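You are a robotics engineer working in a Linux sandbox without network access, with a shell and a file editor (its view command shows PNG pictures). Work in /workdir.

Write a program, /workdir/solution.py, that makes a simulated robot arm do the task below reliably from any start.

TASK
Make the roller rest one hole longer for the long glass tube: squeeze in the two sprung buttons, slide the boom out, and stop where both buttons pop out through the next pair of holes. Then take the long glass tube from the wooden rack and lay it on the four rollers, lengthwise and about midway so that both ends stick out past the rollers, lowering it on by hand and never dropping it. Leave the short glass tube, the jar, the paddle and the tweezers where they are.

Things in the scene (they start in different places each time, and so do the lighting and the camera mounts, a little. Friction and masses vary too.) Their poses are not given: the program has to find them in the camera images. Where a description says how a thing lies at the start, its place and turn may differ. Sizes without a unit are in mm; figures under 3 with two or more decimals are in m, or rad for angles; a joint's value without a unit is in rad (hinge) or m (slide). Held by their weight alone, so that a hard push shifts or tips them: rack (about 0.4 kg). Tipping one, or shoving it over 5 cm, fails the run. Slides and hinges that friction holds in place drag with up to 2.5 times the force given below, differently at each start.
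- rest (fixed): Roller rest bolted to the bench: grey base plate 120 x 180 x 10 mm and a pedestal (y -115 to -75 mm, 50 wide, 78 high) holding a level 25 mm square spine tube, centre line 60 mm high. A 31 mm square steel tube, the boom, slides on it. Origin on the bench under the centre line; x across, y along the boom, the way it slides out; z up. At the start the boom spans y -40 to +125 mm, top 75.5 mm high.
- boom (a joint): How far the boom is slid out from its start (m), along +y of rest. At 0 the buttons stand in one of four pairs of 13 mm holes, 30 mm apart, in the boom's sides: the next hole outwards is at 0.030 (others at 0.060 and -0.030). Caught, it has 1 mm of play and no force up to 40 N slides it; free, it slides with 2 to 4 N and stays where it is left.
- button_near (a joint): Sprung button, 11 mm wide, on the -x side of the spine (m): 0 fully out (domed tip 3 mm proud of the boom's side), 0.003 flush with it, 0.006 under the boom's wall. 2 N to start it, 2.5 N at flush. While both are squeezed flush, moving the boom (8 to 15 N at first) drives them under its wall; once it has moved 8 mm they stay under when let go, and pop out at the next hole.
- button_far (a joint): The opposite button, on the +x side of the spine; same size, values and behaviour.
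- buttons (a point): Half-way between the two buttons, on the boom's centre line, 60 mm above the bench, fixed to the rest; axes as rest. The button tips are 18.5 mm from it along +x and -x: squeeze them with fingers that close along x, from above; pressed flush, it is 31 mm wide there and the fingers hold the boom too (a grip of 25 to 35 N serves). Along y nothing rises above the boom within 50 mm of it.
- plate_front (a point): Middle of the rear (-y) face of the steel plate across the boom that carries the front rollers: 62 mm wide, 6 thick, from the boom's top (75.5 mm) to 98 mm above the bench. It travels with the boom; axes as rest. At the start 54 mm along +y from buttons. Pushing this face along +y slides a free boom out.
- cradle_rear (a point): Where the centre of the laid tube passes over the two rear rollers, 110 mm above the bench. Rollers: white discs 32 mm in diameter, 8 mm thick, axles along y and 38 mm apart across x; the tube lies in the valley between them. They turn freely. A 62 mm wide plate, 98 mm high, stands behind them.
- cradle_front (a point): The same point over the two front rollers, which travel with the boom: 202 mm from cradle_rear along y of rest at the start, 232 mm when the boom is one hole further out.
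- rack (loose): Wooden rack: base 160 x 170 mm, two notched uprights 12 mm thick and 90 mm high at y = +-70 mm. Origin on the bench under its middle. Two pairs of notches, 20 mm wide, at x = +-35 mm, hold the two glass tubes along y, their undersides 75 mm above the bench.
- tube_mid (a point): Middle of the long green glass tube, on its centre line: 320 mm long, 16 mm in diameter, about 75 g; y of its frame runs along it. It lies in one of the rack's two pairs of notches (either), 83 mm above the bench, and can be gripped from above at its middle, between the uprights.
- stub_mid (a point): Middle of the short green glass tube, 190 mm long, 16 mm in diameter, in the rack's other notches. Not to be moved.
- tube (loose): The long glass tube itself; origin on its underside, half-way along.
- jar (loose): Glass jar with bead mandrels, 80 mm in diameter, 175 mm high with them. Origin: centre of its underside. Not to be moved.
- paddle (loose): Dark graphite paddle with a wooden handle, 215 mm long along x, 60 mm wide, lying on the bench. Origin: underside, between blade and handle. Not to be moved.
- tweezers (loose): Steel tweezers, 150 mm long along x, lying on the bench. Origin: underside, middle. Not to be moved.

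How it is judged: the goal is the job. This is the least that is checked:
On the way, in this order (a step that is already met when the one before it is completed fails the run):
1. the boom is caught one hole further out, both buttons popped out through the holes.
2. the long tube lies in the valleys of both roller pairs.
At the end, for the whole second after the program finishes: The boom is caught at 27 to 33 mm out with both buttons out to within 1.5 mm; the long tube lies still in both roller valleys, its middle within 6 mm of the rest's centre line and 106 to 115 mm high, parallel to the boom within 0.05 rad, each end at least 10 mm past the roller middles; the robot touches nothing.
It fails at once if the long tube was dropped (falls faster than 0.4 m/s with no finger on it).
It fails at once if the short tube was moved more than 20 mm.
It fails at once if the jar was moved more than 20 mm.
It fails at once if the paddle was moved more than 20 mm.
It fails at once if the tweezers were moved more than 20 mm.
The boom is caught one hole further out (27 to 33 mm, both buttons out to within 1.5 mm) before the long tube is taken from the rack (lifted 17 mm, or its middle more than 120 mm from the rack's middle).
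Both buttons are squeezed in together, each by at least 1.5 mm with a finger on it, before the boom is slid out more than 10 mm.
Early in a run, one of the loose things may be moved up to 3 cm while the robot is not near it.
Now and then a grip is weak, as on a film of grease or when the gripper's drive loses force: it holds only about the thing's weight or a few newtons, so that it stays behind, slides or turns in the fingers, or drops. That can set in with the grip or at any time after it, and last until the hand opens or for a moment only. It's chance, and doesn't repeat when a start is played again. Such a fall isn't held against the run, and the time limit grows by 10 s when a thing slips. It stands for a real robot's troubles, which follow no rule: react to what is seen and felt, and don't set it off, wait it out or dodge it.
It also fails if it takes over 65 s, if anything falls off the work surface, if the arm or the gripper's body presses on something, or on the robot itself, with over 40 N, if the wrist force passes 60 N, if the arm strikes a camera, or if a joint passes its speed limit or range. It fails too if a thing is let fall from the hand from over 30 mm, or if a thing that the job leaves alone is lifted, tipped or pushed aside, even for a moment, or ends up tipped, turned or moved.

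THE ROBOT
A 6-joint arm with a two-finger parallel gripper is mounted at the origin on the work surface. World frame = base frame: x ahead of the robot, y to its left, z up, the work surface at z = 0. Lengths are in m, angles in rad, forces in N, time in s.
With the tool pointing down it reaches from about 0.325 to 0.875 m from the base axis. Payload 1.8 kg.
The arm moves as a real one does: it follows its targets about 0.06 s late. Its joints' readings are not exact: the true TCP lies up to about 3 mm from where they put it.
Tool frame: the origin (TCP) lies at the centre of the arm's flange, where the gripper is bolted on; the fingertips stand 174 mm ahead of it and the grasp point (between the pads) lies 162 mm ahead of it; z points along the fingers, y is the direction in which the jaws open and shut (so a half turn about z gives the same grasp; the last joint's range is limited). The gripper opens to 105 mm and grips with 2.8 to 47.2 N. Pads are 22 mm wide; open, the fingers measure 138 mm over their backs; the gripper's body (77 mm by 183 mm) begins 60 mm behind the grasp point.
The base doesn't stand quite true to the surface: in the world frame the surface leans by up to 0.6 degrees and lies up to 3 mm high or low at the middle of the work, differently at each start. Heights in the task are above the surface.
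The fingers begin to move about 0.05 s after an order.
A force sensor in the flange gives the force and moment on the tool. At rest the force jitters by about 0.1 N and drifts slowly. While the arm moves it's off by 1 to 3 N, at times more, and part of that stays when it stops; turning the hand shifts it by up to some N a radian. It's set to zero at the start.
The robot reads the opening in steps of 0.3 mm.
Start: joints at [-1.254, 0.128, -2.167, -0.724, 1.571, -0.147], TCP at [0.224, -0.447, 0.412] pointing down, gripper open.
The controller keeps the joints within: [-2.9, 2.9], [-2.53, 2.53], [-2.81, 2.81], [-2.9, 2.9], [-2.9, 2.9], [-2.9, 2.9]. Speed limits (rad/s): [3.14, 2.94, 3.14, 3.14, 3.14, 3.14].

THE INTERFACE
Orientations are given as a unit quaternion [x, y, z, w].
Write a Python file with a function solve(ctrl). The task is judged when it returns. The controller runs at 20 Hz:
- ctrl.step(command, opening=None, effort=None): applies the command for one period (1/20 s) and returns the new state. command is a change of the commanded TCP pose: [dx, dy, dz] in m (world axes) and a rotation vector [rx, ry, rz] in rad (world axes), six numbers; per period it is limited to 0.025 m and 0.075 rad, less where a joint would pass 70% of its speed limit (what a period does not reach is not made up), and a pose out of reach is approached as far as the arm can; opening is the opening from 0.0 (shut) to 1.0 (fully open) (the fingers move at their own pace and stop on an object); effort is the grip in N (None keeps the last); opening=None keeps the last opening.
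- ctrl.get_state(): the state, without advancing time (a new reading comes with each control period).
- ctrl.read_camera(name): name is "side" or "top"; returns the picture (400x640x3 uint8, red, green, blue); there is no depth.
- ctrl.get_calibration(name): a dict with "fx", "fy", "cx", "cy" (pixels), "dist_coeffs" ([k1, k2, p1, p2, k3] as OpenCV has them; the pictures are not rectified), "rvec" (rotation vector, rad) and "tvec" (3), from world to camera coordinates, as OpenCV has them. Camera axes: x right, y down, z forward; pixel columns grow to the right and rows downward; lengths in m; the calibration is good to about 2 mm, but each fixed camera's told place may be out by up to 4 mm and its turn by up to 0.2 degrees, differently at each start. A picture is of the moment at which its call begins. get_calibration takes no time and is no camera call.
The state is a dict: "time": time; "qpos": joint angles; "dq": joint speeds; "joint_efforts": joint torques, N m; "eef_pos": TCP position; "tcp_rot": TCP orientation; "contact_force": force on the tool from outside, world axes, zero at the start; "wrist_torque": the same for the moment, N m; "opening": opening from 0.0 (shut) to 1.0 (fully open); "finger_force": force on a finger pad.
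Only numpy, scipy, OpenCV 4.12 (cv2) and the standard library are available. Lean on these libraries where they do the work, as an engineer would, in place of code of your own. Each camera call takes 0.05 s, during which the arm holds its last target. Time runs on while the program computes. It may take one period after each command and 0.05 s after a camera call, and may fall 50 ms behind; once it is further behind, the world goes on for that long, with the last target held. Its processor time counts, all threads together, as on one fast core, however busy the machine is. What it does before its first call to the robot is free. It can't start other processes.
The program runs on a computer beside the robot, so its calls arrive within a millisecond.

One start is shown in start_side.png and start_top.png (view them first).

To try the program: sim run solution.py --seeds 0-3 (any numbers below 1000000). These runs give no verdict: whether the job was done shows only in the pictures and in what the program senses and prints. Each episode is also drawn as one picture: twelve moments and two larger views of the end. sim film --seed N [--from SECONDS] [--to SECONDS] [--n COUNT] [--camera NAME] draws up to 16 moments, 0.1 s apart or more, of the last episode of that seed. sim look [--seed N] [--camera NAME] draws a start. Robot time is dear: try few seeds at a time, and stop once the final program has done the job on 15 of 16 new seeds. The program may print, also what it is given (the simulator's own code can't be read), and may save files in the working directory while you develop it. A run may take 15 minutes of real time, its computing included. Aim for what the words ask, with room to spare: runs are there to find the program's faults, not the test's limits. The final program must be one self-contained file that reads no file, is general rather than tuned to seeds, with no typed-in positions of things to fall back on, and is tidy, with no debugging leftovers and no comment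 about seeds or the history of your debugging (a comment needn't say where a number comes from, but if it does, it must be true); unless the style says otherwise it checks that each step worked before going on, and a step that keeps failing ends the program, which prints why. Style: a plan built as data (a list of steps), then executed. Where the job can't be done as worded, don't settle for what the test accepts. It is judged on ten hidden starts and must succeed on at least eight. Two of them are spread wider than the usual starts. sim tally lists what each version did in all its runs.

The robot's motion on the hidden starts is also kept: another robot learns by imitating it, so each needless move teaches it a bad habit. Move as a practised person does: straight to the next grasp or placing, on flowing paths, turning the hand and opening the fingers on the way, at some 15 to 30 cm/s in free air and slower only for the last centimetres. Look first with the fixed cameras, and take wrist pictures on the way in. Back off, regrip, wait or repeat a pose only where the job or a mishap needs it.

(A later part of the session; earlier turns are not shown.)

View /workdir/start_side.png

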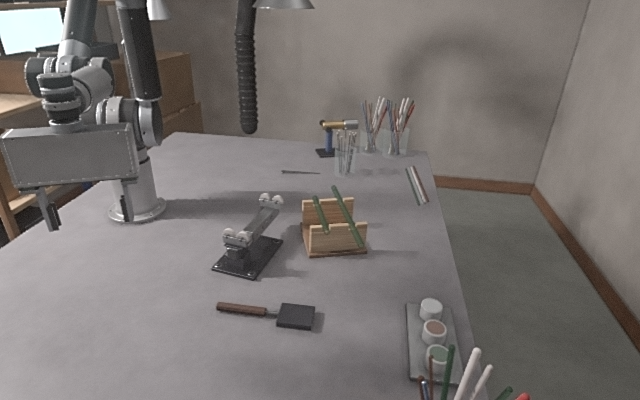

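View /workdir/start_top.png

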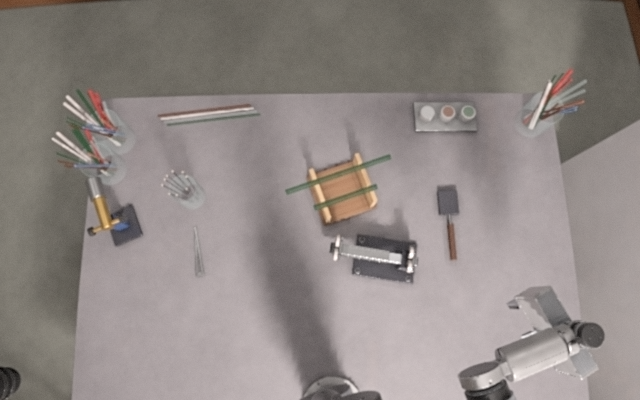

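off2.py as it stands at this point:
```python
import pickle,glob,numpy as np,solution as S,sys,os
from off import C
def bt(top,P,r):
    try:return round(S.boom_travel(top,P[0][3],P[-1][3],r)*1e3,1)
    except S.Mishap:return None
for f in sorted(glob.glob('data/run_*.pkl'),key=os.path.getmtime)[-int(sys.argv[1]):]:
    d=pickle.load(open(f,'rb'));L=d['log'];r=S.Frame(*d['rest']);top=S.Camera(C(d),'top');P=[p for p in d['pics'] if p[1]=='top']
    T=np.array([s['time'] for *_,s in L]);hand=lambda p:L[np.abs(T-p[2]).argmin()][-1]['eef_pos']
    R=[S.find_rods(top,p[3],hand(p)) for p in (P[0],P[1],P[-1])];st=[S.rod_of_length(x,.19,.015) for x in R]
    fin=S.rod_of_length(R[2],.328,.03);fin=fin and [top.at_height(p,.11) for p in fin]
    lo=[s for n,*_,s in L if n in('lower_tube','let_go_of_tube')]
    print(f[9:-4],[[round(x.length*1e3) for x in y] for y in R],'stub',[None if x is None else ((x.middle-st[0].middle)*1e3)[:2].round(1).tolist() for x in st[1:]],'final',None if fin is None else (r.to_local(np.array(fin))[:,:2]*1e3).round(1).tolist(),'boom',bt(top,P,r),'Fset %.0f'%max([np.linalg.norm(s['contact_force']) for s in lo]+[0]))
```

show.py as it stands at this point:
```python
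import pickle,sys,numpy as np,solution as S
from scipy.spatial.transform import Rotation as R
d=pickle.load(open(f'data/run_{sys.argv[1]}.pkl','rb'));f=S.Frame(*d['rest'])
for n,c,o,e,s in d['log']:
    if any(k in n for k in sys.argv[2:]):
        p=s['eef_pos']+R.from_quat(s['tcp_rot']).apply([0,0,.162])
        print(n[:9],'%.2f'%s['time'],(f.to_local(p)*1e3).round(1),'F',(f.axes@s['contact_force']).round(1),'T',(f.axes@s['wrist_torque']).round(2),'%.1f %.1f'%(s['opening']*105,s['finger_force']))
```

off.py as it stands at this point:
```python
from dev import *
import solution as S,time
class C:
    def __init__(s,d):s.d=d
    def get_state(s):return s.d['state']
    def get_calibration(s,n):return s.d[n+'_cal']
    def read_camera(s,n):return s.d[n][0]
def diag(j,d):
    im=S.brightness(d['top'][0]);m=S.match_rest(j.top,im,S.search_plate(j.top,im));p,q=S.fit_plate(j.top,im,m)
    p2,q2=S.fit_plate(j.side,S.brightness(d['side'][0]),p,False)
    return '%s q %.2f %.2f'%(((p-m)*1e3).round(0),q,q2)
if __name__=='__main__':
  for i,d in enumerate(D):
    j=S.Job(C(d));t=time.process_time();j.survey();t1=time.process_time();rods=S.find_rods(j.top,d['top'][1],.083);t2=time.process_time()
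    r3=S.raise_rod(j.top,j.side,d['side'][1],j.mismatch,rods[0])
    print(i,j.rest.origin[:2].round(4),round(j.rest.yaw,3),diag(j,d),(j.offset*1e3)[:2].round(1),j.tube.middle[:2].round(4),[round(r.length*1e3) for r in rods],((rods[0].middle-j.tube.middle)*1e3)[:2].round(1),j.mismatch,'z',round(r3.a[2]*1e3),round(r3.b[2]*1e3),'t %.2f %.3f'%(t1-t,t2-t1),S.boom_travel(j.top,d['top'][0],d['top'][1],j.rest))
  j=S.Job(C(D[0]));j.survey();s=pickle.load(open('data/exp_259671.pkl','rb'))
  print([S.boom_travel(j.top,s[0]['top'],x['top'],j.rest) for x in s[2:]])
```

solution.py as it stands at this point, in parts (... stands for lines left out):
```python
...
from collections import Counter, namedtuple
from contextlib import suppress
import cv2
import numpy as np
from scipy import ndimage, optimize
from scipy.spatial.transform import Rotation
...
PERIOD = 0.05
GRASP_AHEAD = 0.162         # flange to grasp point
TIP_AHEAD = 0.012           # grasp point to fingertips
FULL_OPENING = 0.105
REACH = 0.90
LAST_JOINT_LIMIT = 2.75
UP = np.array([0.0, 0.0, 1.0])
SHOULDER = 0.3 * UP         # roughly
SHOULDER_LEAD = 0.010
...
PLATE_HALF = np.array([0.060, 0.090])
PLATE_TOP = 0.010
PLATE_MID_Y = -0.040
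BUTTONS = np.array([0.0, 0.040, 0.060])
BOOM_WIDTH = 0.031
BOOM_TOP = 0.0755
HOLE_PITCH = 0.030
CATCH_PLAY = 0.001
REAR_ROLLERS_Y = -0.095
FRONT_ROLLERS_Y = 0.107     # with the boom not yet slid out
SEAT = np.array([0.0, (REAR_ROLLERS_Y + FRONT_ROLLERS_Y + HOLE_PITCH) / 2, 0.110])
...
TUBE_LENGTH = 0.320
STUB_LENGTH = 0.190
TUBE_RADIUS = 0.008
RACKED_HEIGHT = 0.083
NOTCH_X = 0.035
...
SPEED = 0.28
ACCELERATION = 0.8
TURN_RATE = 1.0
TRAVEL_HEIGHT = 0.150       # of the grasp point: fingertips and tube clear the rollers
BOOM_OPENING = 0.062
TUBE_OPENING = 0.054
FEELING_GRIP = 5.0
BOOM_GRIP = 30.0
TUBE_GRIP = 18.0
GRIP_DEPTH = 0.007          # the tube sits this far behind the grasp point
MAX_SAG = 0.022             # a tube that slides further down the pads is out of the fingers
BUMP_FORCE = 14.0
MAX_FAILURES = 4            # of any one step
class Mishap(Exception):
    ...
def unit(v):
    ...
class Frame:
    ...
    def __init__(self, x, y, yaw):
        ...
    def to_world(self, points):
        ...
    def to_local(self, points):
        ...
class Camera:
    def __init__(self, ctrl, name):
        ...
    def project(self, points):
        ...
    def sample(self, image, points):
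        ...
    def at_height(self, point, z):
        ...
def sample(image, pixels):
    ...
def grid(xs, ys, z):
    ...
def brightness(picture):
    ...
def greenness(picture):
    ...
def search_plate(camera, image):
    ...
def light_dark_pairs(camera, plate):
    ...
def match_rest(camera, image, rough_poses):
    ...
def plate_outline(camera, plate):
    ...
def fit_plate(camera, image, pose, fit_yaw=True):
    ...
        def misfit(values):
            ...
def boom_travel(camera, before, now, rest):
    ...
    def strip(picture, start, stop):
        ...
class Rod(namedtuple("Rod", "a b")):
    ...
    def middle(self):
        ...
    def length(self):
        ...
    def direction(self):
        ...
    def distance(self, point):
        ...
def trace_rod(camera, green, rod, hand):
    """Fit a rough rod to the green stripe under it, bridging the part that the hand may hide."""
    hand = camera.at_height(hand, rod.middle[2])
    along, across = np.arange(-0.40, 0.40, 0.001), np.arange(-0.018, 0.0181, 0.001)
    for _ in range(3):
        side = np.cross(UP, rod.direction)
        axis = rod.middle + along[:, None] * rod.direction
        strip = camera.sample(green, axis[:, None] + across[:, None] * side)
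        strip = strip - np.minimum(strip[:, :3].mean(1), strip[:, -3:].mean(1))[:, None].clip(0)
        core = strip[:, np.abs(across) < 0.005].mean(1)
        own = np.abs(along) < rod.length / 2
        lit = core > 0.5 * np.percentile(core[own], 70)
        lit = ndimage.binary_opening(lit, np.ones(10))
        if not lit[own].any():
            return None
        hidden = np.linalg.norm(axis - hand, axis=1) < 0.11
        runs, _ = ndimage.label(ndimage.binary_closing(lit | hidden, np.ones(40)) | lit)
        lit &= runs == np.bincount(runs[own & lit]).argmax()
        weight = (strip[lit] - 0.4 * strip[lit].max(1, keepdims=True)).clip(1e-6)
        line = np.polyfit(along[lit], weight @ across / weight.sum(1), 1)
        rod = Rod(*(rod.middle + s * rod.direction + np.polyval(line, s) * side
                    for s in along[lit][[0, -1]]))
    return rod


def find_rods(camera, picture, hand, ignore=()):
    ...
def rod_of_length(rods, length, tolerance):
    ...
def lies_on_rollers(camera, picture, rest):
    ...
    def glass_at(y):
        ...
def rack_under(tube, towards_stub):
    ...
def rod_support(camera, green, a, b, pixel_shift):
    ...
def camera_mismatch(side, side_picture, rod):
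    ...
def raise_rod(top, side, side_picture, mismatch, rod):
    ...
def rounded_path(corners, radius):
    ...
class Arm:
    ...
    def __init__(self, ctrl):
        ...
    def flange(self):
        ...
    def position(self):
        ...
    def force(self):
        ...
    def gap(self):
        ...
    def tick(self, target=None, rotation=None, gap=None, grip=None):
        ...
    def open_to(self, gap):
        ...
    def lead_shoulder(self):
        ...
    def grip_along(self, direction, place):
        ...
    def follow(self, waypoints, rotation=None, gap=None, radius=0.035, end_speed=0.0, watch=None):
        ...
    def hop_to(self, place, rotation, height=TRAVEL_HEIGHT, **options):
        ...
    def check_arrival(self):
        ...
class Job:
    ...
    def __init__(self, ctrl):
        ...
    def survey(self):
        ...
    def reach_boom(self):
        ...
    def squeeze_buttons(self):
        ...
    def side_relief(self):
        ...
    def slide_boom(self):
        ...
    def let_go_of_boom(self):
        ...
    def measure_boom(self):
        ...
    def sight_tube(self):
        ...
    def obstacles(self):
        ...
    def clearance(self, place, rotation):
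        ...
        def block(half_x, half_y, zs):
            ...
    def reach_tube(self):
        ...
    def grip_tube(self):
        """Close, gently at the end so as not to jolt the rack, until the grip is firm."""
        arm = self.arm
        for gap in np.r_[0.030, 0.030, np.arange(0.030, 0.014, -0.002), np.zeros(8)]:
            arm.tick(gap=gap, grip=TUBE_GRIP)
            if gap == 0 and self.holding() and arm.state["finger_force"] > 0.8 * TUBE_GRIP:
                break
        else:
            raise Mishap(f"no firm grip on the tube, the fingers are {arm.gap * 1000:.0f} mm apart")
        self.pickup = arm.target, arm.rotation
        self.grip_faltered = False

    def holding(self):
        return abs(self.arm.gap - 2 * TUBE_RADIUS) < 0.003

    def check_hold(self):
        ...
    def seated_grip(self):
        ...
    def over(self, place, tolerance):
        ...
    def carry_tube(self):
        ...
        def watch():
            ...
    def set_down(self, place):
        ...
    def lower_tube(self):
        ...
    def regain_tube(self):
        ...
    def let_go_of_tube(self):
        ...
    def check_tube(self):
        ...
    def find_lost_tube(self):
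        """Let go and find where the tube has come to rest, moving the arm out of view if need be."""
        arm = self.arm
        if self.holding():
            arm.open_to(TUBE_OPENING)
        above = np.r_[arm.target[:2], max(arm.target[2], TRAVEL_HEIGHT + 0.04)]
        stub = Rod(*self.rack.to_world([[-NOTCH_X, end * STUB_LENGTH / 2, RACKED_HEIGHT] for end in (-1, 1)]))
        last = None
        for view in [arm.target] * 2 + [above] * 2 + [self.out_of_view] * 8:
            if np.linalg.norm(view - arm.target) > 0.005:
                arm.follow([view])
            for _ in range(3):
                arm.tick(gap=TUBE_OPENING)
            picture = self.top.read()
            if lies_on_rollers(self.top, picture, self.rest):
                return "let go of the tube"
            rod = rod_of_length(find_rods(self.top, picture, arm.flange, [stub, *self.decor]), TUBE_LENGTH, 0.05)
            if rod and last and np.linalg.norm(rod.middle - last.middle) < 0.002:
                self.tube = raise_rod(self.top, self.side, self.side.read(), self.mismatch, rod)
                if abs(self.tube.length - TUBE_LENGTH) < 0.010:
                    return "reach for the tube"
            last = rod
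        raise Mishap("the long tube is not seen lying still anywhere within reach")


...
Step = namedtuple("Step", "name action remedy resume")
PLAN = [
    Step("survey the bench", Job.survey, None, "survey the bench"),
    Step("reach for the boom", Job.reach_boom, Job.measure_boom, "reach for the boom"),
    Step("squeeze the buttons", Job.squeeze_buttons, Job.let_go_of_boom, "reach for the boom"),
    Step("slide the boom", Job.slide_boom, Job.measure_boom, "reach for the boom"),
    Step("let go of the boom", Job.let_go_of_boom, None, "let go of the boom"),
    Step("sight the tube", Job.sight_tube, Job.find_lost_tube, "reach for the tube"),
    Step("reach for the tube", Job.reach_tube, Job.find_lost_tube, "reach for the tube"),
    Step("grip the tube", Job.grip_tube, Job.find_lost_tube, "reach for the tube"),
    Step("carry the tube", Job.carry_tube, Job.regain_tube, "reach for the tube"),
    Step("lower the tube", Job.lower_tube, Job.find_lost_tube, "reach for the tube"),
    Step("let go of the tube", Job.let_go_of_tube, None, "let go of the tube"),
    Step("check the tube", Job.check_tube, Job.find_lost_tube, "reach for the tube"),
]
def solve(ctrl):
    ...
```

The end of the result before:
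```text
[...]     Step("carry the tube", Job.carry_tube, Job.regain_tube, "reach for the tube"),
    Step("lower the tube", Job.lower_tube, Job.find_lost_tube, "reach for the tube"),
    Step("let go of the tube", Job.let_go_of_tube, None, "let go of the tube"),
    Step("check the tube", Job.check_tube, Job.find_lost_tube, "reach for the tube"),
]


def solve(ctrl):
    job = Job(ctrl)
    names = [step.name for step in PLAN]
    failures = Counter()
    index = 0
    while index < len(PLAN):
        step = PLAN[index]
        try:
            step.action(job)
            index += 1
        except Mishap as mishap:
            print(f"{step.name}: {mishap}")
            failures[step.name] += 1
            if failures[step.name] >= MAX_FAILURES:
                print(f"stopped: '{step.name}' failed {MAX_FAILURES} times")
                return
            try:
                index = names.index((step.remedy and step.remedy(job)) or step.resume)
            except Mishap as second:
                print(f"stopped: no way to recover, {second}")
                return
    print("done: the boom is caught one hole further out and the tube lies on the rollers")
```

```bash
cd /workdir; python3 - <<'E'
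s=open('solution.py').read()
def rep(a,b):
    global s
    assert s.count(a)==1,(a,s.count(a)); s=s.replace(a,b)
rep("        return abs(self.arm.gap - 2 * TUBE_RADIUS) < 0.003","        return self.arm.gap > 2 * TUBE_RADIUS - 0.004")
rep('''            if gap == 0 and self.holding() and arm''','''            on_tube = abs(arm.gap - 2 * TUBE_RADIUS) < 0.003
            if gap == 0 and on_tube and arm''')
rep('''            rod = rod_of_length(find_rods(self.top, picture, arm.flange, [stub, *self.decor]), TUBE_LENGTH, 0.05)
''','''            rods = find_rods(self.top, picture, arm.flange, ignore=[stub, *self.decor])
            rod = rod_of_length(rods, TUBE_LENGTH, 0.05)
''')
open('solution.py','w').write(s)
E
cat solution.py wrap.txt > devrun.py; for s in 103-104 107; do sim run devrun.py --seeds $s | grep -v -E "drawn|printed"; done; python3 off2.py 3; python3 show.py 281054 grip_tube
```

```text
seed 103: ran (13.5 s, 0.3 s of it while the program computed)
  peaks (forces smoothed over 0.04 s; joint_speed as a share of its limit): {'wrist_N': 20.23, 'joint_speed': 0.33}
    done: the boom is caught one hole further out and the tube lies on the rollers
    281054 survey@0.0 reach_boom@0.4 squeeze_buttons@3.5 slide_boom@4.0 let_go_of_boom@5.7 sight_tube@5.9 reach_tube@6.0 grip_tube@8.3 carry_tube@8.9 lower_tube@10.9 let_go_of_tube@11.3 check_tube@12.2
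    offset [-2.5  0.7  0. ] boom 0.0
seed 104: ran (12.57 s, 0.32 s of it while the program computed)
  peaks (forces smoothed over 0.04 s; joint_speed as a share of its limit): {'wrist_N': 23.26, 'joint_speed': 0.37}
    done: the boom is caught one hole further out and the tube lies on the rollers
    96619 survey@0.0 reach_boom@0.4 squeeze_buttons@3.2 slide_boom@4.0 let_go_of_boom@5.8 sight_tube@6.0 reach_tube@6.0 grip_tube@7.9 carry_tube@8.5 lower_tube@10.1 let_go_of_tube@10.4 check_tube@11.2
    offset [ 3.4 -0.6  0. ] boom 0.0
2 run
seed 107: ran (14.06 s, 0.31 s of it while the program computed)
  peaks (forces smoothed over 0.04 s; joint_speed as a share of its limit): {'wrist_N': 18.2, 'joint_speed': 0.3}
    done: the boom is caught one hole further out and the tube lies on the rollers
    124835 survey@0.0 reach_boom@0.4 squeeze_buttons@3.6 slide_boom@4.4 let_go_of_boom@6.3 sight_tube@6.5 reach_tube@6.5 grip_tube@8.9 carry_tube@9.5 lower_tube@11.4 let_go_of_tube@11.9 check_tube@12.7
    offset [-2.1 -0.2  0. ] boom 0.0
1 run
96619 [[318, 188], [317, 190], [324, 188]] stub [[0.0, 1.8], [0.0, 0.8]] final [[1.0, -137.0], [1.4, 179.2]] boom 31.0 Fset 11
281054 [[317, 187], [318, 188], [188, 326]] stub [[-0.1, -0.3], [-1.9, 0.8]] final [[0.3, -137.6], [-1.7, 180.6]] boom 31.0 Fset 16
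124835 [[320, 191], [319, 188], [264, 328, 270]] stub [[-0.1, 0.3], None] final [[2.9, -141.3], [-0.5, 179.0]] boom 31.0 Fset 21
grip_tube 8.35 [ 157.  -212.2   77.7] F [-0.9 -1.2 -0.2] T [-0.04  0.05  0.03] 53.9 0.0
grip_tube 8.40 [ 157.  -212.5   77.7] F [-1.1 -1.1  0.2] T [-0.03  0.05  0.04] 49.8 0.0
grip_tube 8.45 [ 156.9 -212.8   77.8] F [-0.8 -1.   0.1] T [-0.03  0.05  0.03] 42.2 0.0
grip_tube 8.50 [ 156.9 -212.9   77.8] F [-0.8 -1.2  0.3] T [-0.03  0.06  0.04] 34.6 0.0
grip_tube 8.55 [ 156.9 -213.    77.8] F [-0.8 -0.9  0.2] T [-0.03  0.05  0.04] 30.5 0.0
grip_tube 8.60 [ 156.9 -213.1   77.8] F [-0.6 -1.   0. ] T [-0.05  0.05  0.04] 27.5 0.0
grip_tube 8.65 [ 156.9 -213.1   77.8] F [-0.8 -0.9 -0.1] T [-0.04  0.04  0.03] 25.3 0.0
grip_tube 8.70 [ 156.9 -213.2   77.8] F [-0.8 -0.8  0.1] T [-0.02  0.04  0.03] 23.1 0.0
grip_tube 8.75 [ 156.9 -213.2   77.8] F [-0.8 -1.1  0.2] T [-0.04  0.04  0.03] 21.2 0.0
grip_tube 8.80 [ 156.9 -213.2   77.8] F [ 0.3 -1.3  0.4] T [-0.13 -0.12  0.02] 19.0 0.5
grip_tube 8.85 [ 156.9 -213.2   77.6] F [ 0.5 -1.5  0.4] T [-0.13 -0.17  0.03] 17.1 0.6
grip_tube 8.90 [ 156.9 -213.3   77.5] F [-1.3 -0.4  4.1] T [0.02 0.15 0.03] 15.5 18.0
```

```bash
cd /workdir; sim run solution.py --seeds 2000-2007 | grep -v "printed:"
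```

```text
seed 2000: ran (13.12 s, 0.28 s of it while the program computed)
  peaks (forces smoothed over 0.04 s; joint_speed as a share of its limit): {'wrist_N': 25.38, 'joint_speed': 0.33}
    done: the boom is caught one hole further out and the tube lies on the rollers
seed 2001: ran (12.57 s, 0.28 s of it while the program computed)
  peaks (forces smoothed over 0.04 s; joint_speed as a share of its limit): {'wrist_N': 19.4, 'joint_speed': 0.36}
    done: the boom is caught one hole further out and the tube lies on the rollers
seed 2002: ran (13.35 s, 0.3 s of it while the program computed)
  peaks (forces smoothed over 0.04 s; joint_speed as a share of its limit): {'wrist_N': 22.89, 'joint_speed': 0.37}
    done: the boom is caught one hole further out and the tube lies on the rollers
seed 2003: ran (14.86 s, 0.31 s of it while the program computed)
  peaks (forces smoothed over 0.04 s; joint_speed as a share of its limit): {'wrist_N': 16.01, 'joint_speed': 0.26}
    done: the boom is caught one hole further out and the tube lies on the rollers
seed 2004: ran (12.32 s, 0.23 s of it while the program computed)
  peaks (forces smoothed over 0.04 s; joint_speed as a share of its limit): {'wrist_N': 20.93, 'joint_speed': 0.32}
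    done: the boom is caught one hole further out and the tube lies on the rollers
seed 2005: ran (12.67 s, 0.27 s of it while the program computed)
  peaks (forces smoothed over 0.04 s; joint_speed as a share of its limit): {'wrist_N': 30.36, 'joint_speed': 0.3}
    sight the tube: the long tube is not in sight in the rack
    done: the boom is caught one hole further out and the tube lies on the rollers
seed 2006: ran (12.9 s, 0.25 s of it while the program computed)
  peaks (forces smoothed over 0.04 s; joint_speed as a share of its limit): {'wrist_N': 16.63, 'joint_speed': 0.35}
    done: the boom is caught one hole further out and the tube lies on the rollers
seed 2007: ran (13.13 s, 0.28 s of it while the program computed)
  peaks (forces smoothed over 0.04 s; joint_speed as a share of its limit): {'wrist_N': 28.07, 'joint_speed': 0.31}
    done: the boom is caught one hole further out and the tube lies on the rollers
seed 2000 drawn, picture: /workdir/pics/film_52_2000.png
seed 2001 drawn, picture: /workdir/pics/film_52_2001.png
seed 2002 drawn, picture: /workdir/pics/film_52_2002.png
seed 2003 drawn, picture: /workdir/pics/film_52_2003.png
seed 2004 drawn, picture: /workdir/pics/film_52_2004.png
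seed 2005 drawn, picture: /workdir/pics/film_52_2005.png
seed 2006 drawn, picture: /workdir/pics/film_52_2006.png
seed 2007 drawn, picture: /workdir/pics/film_52_2007.png
8 run
```

View /workdir/pics/film_52_2005.png

```bash
cd /workdir; sim film --seed 2005 --from 0 --to 8 --n 12 --camera top
```

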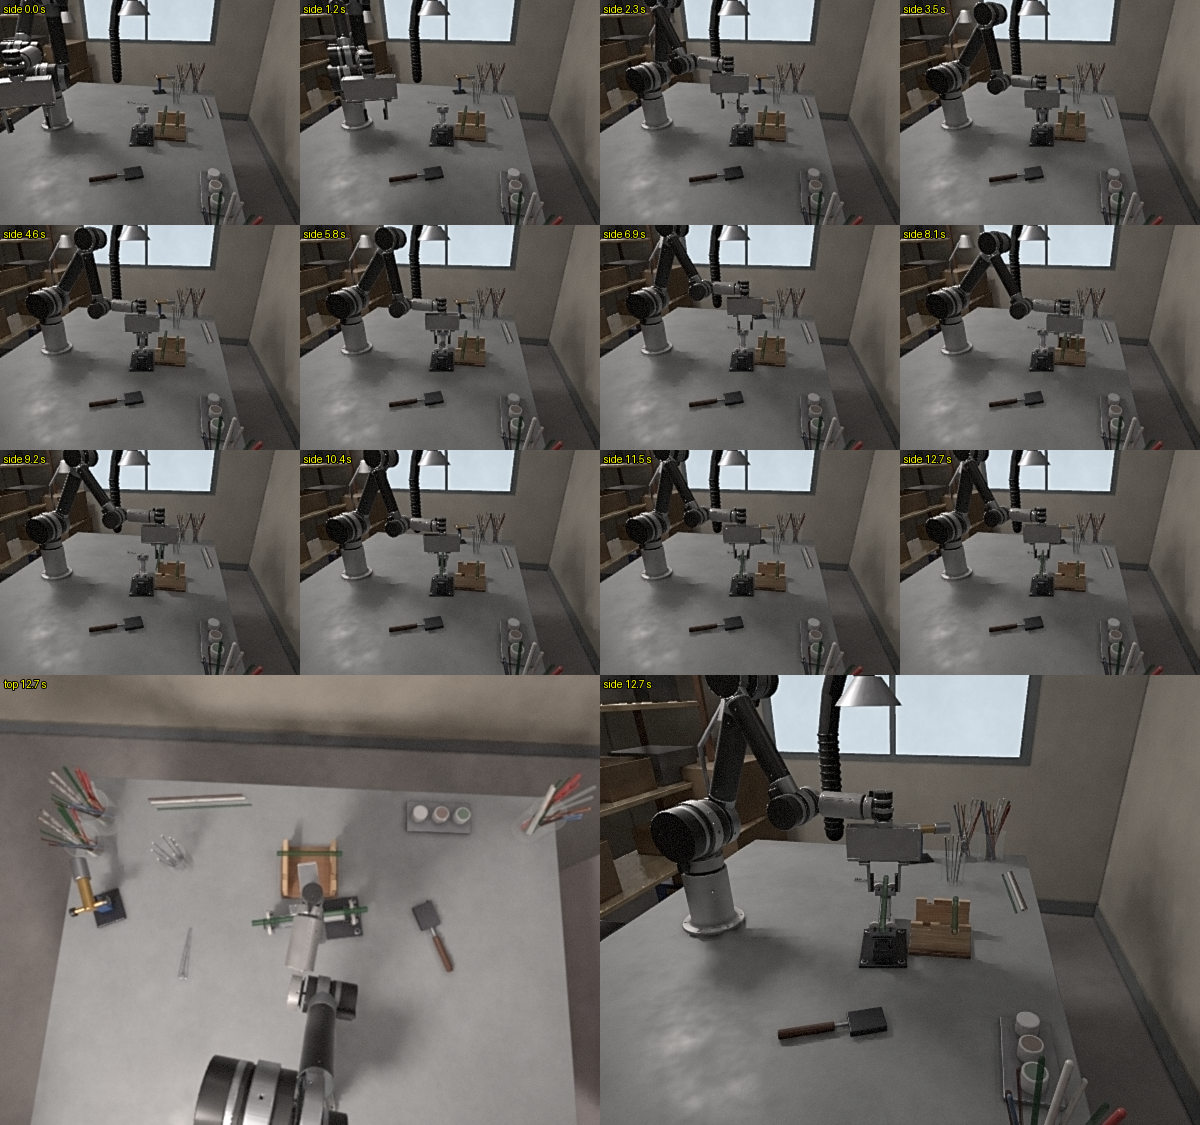

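```text
picture: /workdir/pics/part_1_2005.png
```

View /workdir/pics/part_1_2005.png

```bash
cd /workdir; sim run devrun.py --seeds 2005 | grep -v -E "drawn|printed"; python3 - <<'E'
import pickle,glob,os,numpy as np,solution as S,cv2
from off import C
f=max(glob.glob('data/run_*.pkl'),key=os.path.getmtime);d=pickle.load(open(f,'rb'));L=d['log'];top=S.Camera(C(d),'top');P=[p for p in d['pics'] if p[1]=='top']
T=np.array([s['time'] for *_,s in L])
for p in P:print(p[0],[(round(r.length,3),r.middle.round(4)) for r in S.find_rods(top,p[3],L[np.abs(T-p[2]).argmin()][-1]['eef_pos'])])
im=P[1][3][120:300,230:420]
cv2.imwrite('/tmp/a.png',cv2.resize(np.hstack([im[...,::-1],np.dstack([np.clip(S.greenness(P[1][3])[120:300,230:420]*600+40,0,255).astype(np.uint8)]*3)]),None,fx=4,fy=4))
E
```

View /tmp/a.png

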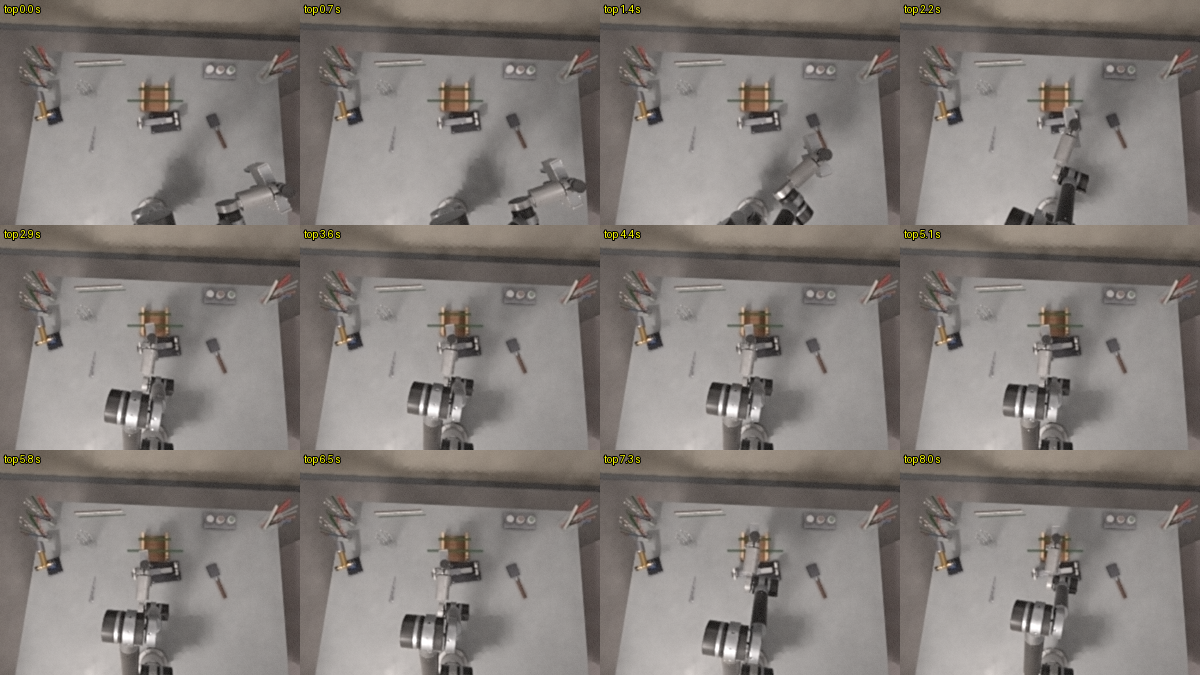

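```text
seed 2005: ran (12.9 s, 0.3 s of it while the program computed)
  peaks (forces smoothed over 0.04 s; joint_speed as a share of its limit): {'wrist_N': 28.89, 'joint_speed': 0.3}
    sight the tube: the long tube is not in sight in the rack
    done: the boom is caught one hole further out and the tube lies on the rollers
    124711 survey@0.0 reach_boom@0.4 squeeze_buttons@3.3 slide_boom@3.7 let_go_of_boom@5.5 sight_tube@5.8 find_lost_tube@5.8 reach_tube@6.3 grip_tube@8.0 carry_tube@8.6 lower_tube@9.7 let_go_of_tube@10.8 check_tube@11.6
    offset [-3.1 -0.5  0. ] boom 0.0
1 run
survey [(np.float64(0.316), array([0.6278, 0.013 , 0.083 ])), (np.float64(0.186), array([0.6977, 0.0195, 0.083 ]))]
sight_tube [(np.float64(0.197), array([ 0.6301, -0.0447,  0.083 ])), (np.float64(0.182), array([0.6979, 0.0187, 0.083 ]))]
find_lost_tube [(np.float64(0.314), array([0.6278, 0.0125, 0.083 ])), (np.float64(0.184), array([0.6976, 0.0194, 0.083 ]))]
find_lost_tube [(np.float64(0.313), array([0.6278, 0.0125, 0.083 ])), (np.float64(0.184), array([0.6977, 0.0189, 0.083 ]))]
check_tube [(np.float64(0.185), array([0.698 , 0.0185, 0.083 ])), (np.float64(0.326), array([0.5142, 0.0106, 0.083 ]))]
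```

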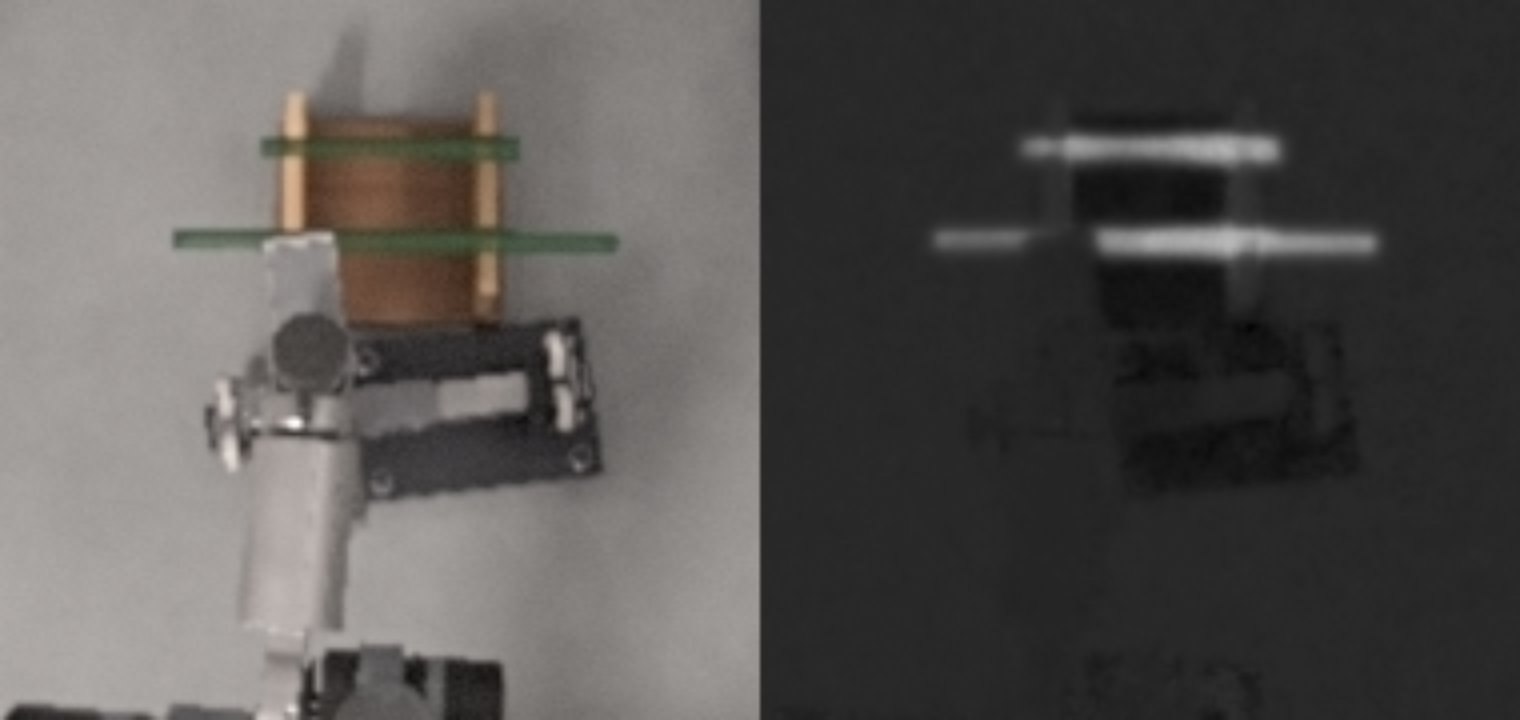

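```bash
cd /workdir; cat > off4.py <<'E'
import pickle,glob,numpy as np,sys,types
from off import C,D
src=open('solution.py').read()
pics=[(d,d['top'][0],d['state']['eef_pos']) for d in D]
for f in glob.glob('data/run_*.pkl'):
    d=pickle.load(open(f,'rb'));L=d['log'];T=np.array([s['time'] for *_,s in L])
    pics+=[(d,p[3],L[np.abs(T-p[2]).argmin()][-1]['eef_pos']) for p in d['pics'] if p[1]=='top' and p[0] in('survey','sight_tube')]
for th in ('0.15','0.2','0.25','0.3','0.35','0.4','0.5','0.6'):
    S=types.ModuleType('s');exec(src.replace('core > 0.5 *','core > %s *'%th).replace('axis=1) < 0.11','axis=1) < 0.14'),S.__dict__)
    Ls=[];St=[]
    for d,im,h in pics:
        r=S.find_rods(S.Camera(C(d),'top'),im,h);a=S.rod_of_length(r,.32,1);b=S.rod_of_length(r,.19,1);Ls.append(a.length*1e3);St.append(b.length*1e3)
    print(th,len(Ls),'long',np.percentile(Ls,[0,5,50,95,100]).round(),'stub',np.percentile(St,[0,5,50,95,100]).round())
E
python3 off4.py
```

```text
0.15 66 long [325. 327. 330. 332. 334.] stub [196. 197. 200. 202. 203.]
0.2 66 long [322. 324. 327. 330. 331.] stub [194. 195. 198. 201. 201.]
0.25 66 long [320. 322. 326. 328. 329.] stub [191. 194. 196. 199. 200.]
0.3 66 long [318. 320. 324. 326. 327.] stub [189. 192. 194. 197. 198.]
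0.35 66 long [316. 319. 322. 326. 326.] stub [188. 190. 193. 196. 196.]
0.4 66 long [315. 318. 320. 324. 325.] stub [186. 189. 192. 194. 196.]
0.5 66 long [197. 314. 318. 322. 322.] stub [186. 186. 189. 192. 197.]
0.6 66 long [194. 310. 316. 319. 320.] stub [176. 183. 186. 190. 194.]
```

```bash
cd /workdir; sed -i 's/core > 0.5 \*/core > 0.35 */; s/axis=1) < 0.11$/axis=1) < 0.14/' solution.py; grep -n "core > \|hidden = " solution.py; sim run solution.py --seeds 3000-3007 | grep -v -E "printed:|drawn"
```

```text
299:        lit = core > 0.35 * np.percentile(core[own], 70)
303:        hidden = np.linalg.norm(axis - hand, axis=1) < 0.14
seed 3000: ran (12.69 s, 0.29 s of it while the program computed)
  peaks (forces smoothed over 0.04 s; joint_speed as a share of its limit): {'wrist_N': 21.11, 'joint_speed': 0.38}
    done: the boom is caught one hole further out and the tube lies on the rollers
seed 3001: ran (13.39 s, 0.29 s of it while the program computed)
  peaks (forces smoothed over 0.04 s; joint_speed as a share of its limit): {'wrist_N': 21.04, 'joint_speed': 0.36}
    done: the boom is caught one hole further out and the tube lies on the rollers
seed 3002: ran (12.62 s, 0.28 s of it while the program computed)
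  peaks (forces smoothed over 0.04 s; joint_speed as a share of its limit): {'wrist_N': 18.0, 'joint_speed': 0.38}
    done: the boom is caught one hole further out and the tube lies on the rollers
seed 3003: ran (12.45 s, 0.25 s of it while the program computed)
  peaks (forces smoothed over 0.04 s; joint_speed as a share of its limit): {'wrist_N': 24.97, 'joint_speed': 0.39}
    done: the boom is caught one hole further out and the tube lies on the rollers
seed 3004: ran (13.68 s, 0.28 s of it while the program computed)
  peaks (forces smoothed over 0.04 s; joint_speed as a share of its limit): {'wrist_N': 29.3, 'joint_speed': 0.32}
    done: the boom is caught one hole further out and the tube lies on the rollers
seed 3005: ran (13.03 s, 0.28 s of it while the program computed)
  peaks (forces smoothed over 0.04 s; joint_speed as a share of its limit): {'wrist_N': 25.64, 'joint_speed': 0.38}
    done: the boom is caught one hole further out and the tube lies on the rollers
seed 3006: ran (13.02 s, 0.22 s of it while the program computed)
  peaks (forces smoothed over 0.04 s; joint_speed as a share of its limit): {'wrist_N': 22.91, 'joint_speed': 0.36}
    done: the boom is caught one hole further out and the tube lies on the rollers
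seed 3007: ran (12.91 s, 0.16 s of it while the program computed)
  peaks (forces smoothed over 0.04 s; joint_speed as a share of its limit): {'wrist_N': 24.88, 'joint_speed': 0.36}
    done: the boom is caught one hole further out and the tube lies on the rollers
8 run
```

```bash
cd /workdir; sim run solution.py --seeds 3008-3015 | grep -v -E "printed:|drawn"; python3 - <<'E'
import cv2,glob,numpy as np
o=[]
for s in range(3000,3016):
    im=cv2.imread(sorted(glob.glob(f'pics/film_*_{s}.png'))[-1])
    t=np.hstack([im[790:990,160:460],im[830:1030,770:1030]]);cv2.putText(t,str(s),(4,16),0,.55,(0,255,255));o.append(t)
o+= [o[0]*0]*2
cv2.imwrite('/tmp/a.png',cv2.resize(np.vstack([np.hstack(o[i:i+3]) for i in range(0,18,3)]),None,fx=1.2,fy=1.2))
E
sim tally solution.py
```

View /tmp/a.png

```text
seed 3008: ran (13.84 s, 0.24 s of it while the program computed)
  peaks (forces smoothed over 0.04 s; joint_speed as a share of its limit): {'wrist_N': 18.63, 'joint_speed': 0.36}
    done: the boom is caught one hole further out and the tube lies on the rollers
seed 3009: ran (12.15 s, 0.25 s of it while the program computed)
  peaks (forces smoothed over 0.04 s; joint_speed as a share of its limit): {'wrist_N': 20.86, 'joint_speed': 0.4}
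    done: the boom is caught one hole further out and the tube lies on the rollers
seed 3010: ran (12.07 s, 0.28 s of it while the program computed)
  peaks (forces smoothed over 0.04 s; joint_speed as a share of its limit): {'wrist_N': 19.24, 'joint_speed': 0.38}
    done: the boom is caught one hole further out and the tube lies on the rollers
seed 3011: ran (13.69 s, 0.24 s of it while the program computed)
  peaks (forces smoothed over 0.04 s; joint_speed as a share of its limit): {'wrist_N': 20.96, 'joint_speed': 0.38}
    done: the boom is caught one hole further out and the tube lies on the rollers
seed 3012: ran (12.74 s, 0.24 s of it while the program computed)
  peaks (forces smoothed over 0.04 s; joint_speed as a share of its limit): {'wrist_N': 21.38, 'joint_speed': 0.37}
    done: the boom is caught one hole further out and the tube lies on the rollers
seed 3013: ran (13.13 s, 0.28 s of it while the program computed)
  peaks (forces smoothed over 0.04 s; joint_speed as a share of its limit): {'wrist_N': 17.44, 'joint_speed': 0.37}
    done: the boom is caught one hole further out and the tube lies on the rollers
seed 3014: ran (12.96 s, 0.26 s of it while the program computed)
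  peaks (forces smoothed over 0.04 s; joint_speed as a share of its limit): {'wrist_N': 23.92, 'joint_speed': 0.4}
    done: the boom is caught one hole further out and the tube lies on the rollers
seed 3015: ran (12.35 s, 0.3 s of it while the program computed)
  peaks (forces smoothed over 0.04 s; joint_speed as a share of its limit): {'wrist_N': 16.2, 'joint_speed': 0.39}
    done: the boom is caught one hole further out and the tube lies on the rollers
8 run
version 1, cap.py: 2 runs, on seeds 0-1; peak wrist force 0 N, highest fall 0 mm, largest shift of a thing to be left alone 0 mm
version 2, cap.py: 14 runs, on seeds 2-15; peak wrist force 0 N, highest fall 0 mm, largest shift of a thing to be left alone 0 mm
version 3, exp.py: 1 runs, on seeds 0; peak wrist force 32 N, highest fall 0 mm, largest shift of a thing to be left alone 0 mm
version 4, devrun.py: 3 runs, on seeds 1-3; peak wrist force 23 N, highest fall 0 mm, largest shift of a thing to be left alone 2 mm
version 5, devrun.py: 8 runs, on seeds 4-11; peak wrist force 28 N, highest fall 0 mm, largest shift of a thing to be left alone 10 mm
version 6, devinj.py: 3 runs, on seeds 12-14; peak wrist force 29 N, highest fall 23 mm, largest shift of a thing to be left alone 2 mm
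version 7, devinj.py: 2 runs, on seeds 0,15; peak wrist force 26 N, highest fall 114 mm, largest shift of a thing to be left alone 1 mm
version 8, devrun.py: 8 runs, on seeds 100-107; peak wrist force 31 N, highest fall 0 mm, largest shift of a thing to be left alone 7 mm
version 9, devrun.py: 4 runs, on seeds 103-104,107,2005; peak wrist force 29 N, highest fall 0 mm, largest shift of a thing to be left alone 2 mm
version 10, solution.py: 8 runs, on seeds 2000-2007; peak wrist force 30 N, highest fall 0 mm, largest shift of a thing to be left alone 1 mm
version 11, solution.py as it stands: 16 runs, on seeds 3000-3015; peak wrist force 29 N, highest fall 0 mm, largest shift of a thing to be left alone 1 mm
```

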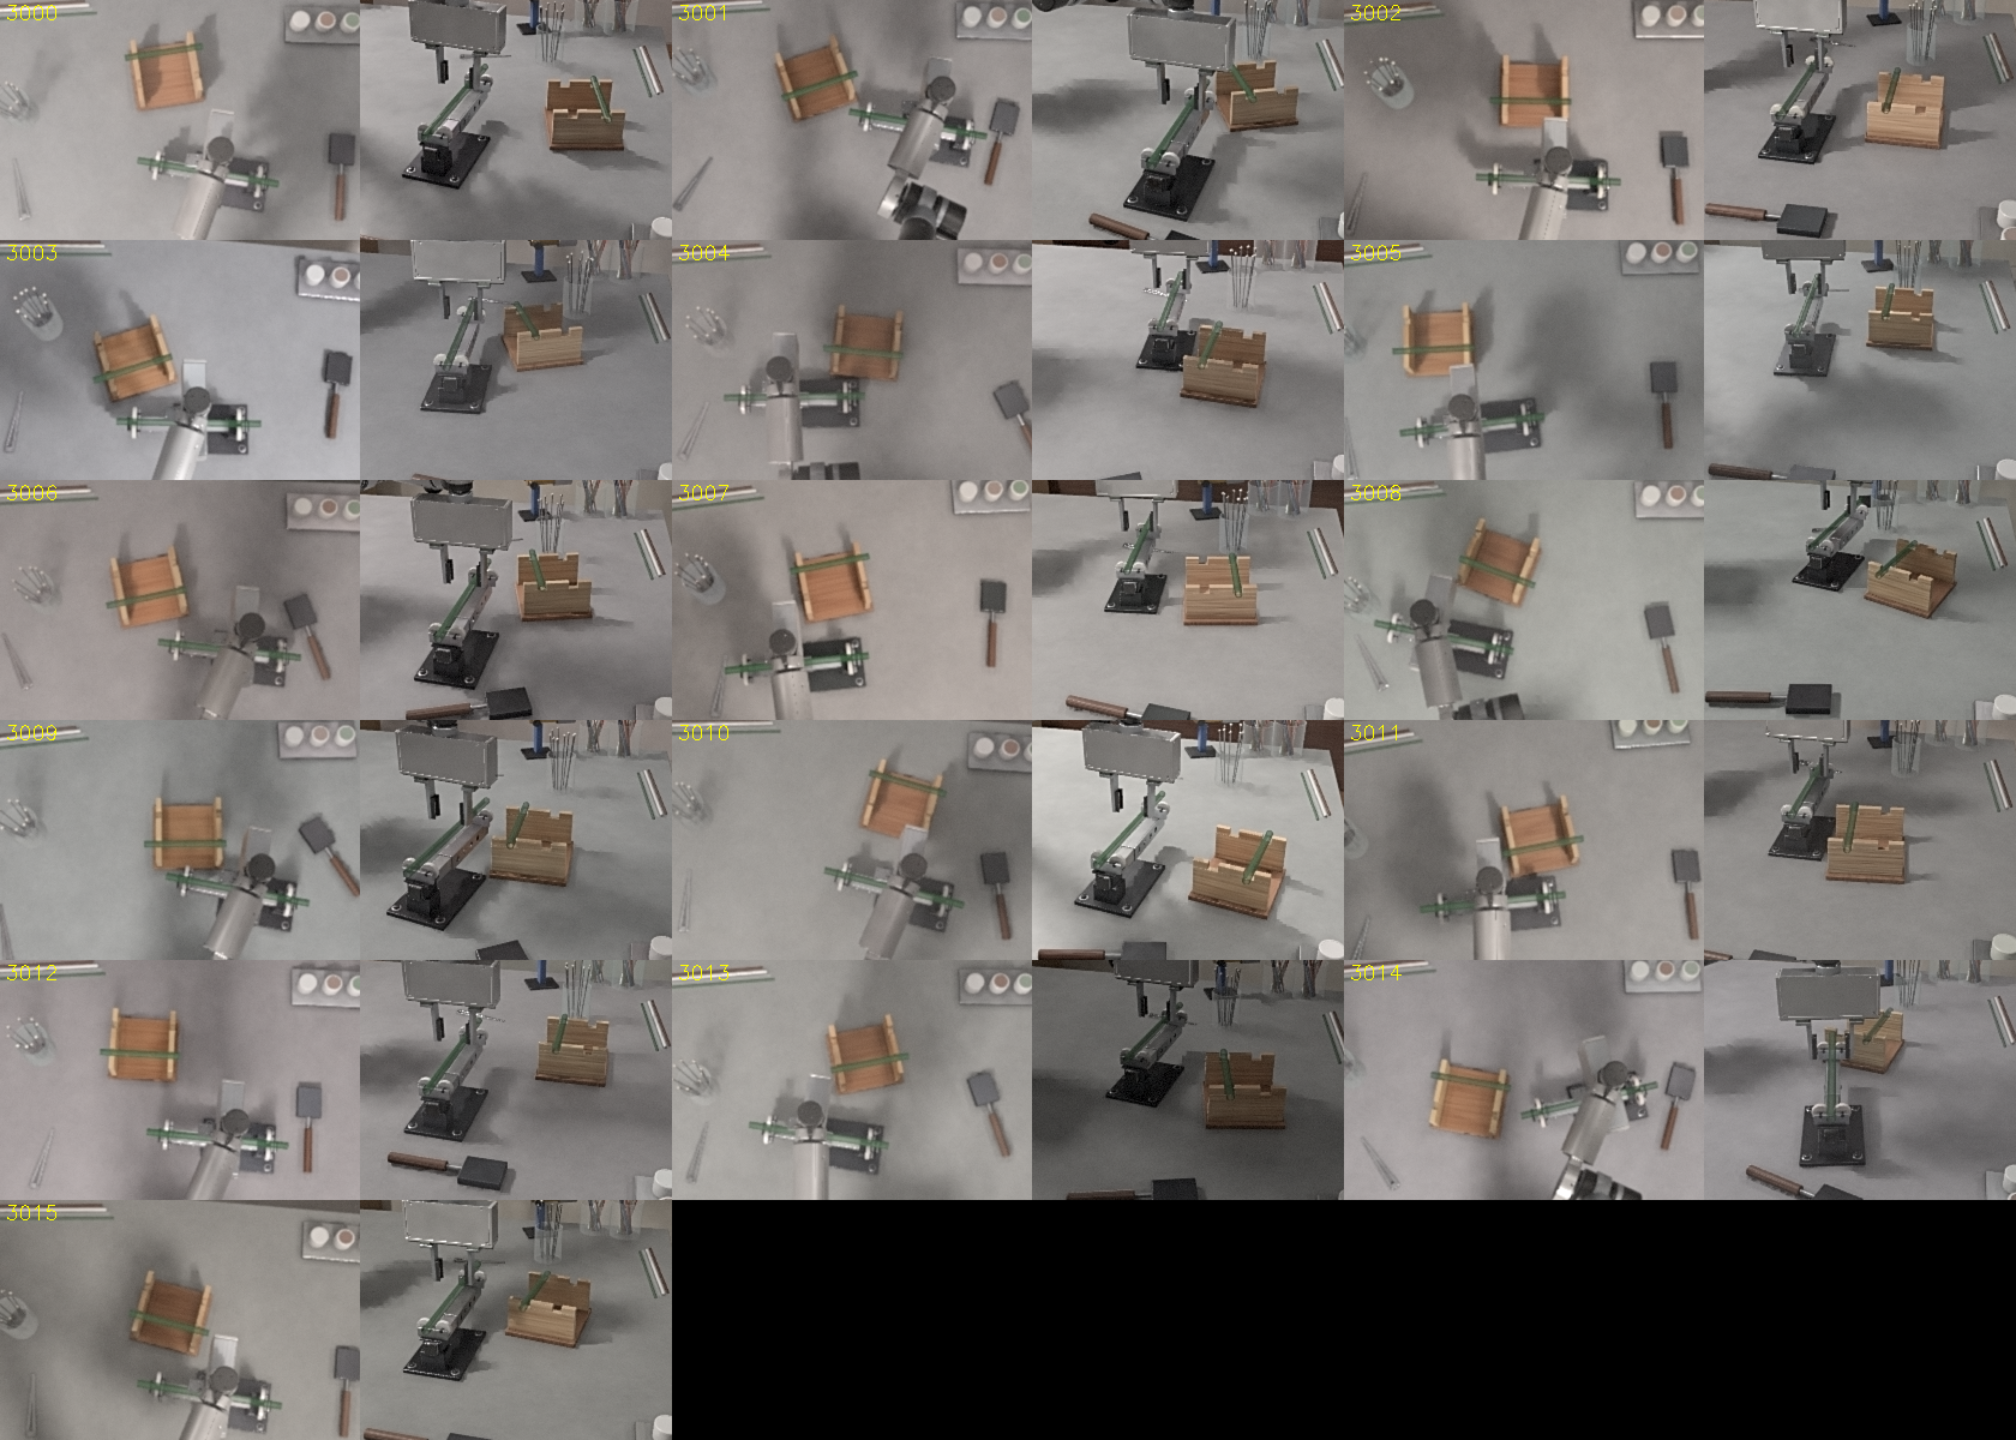

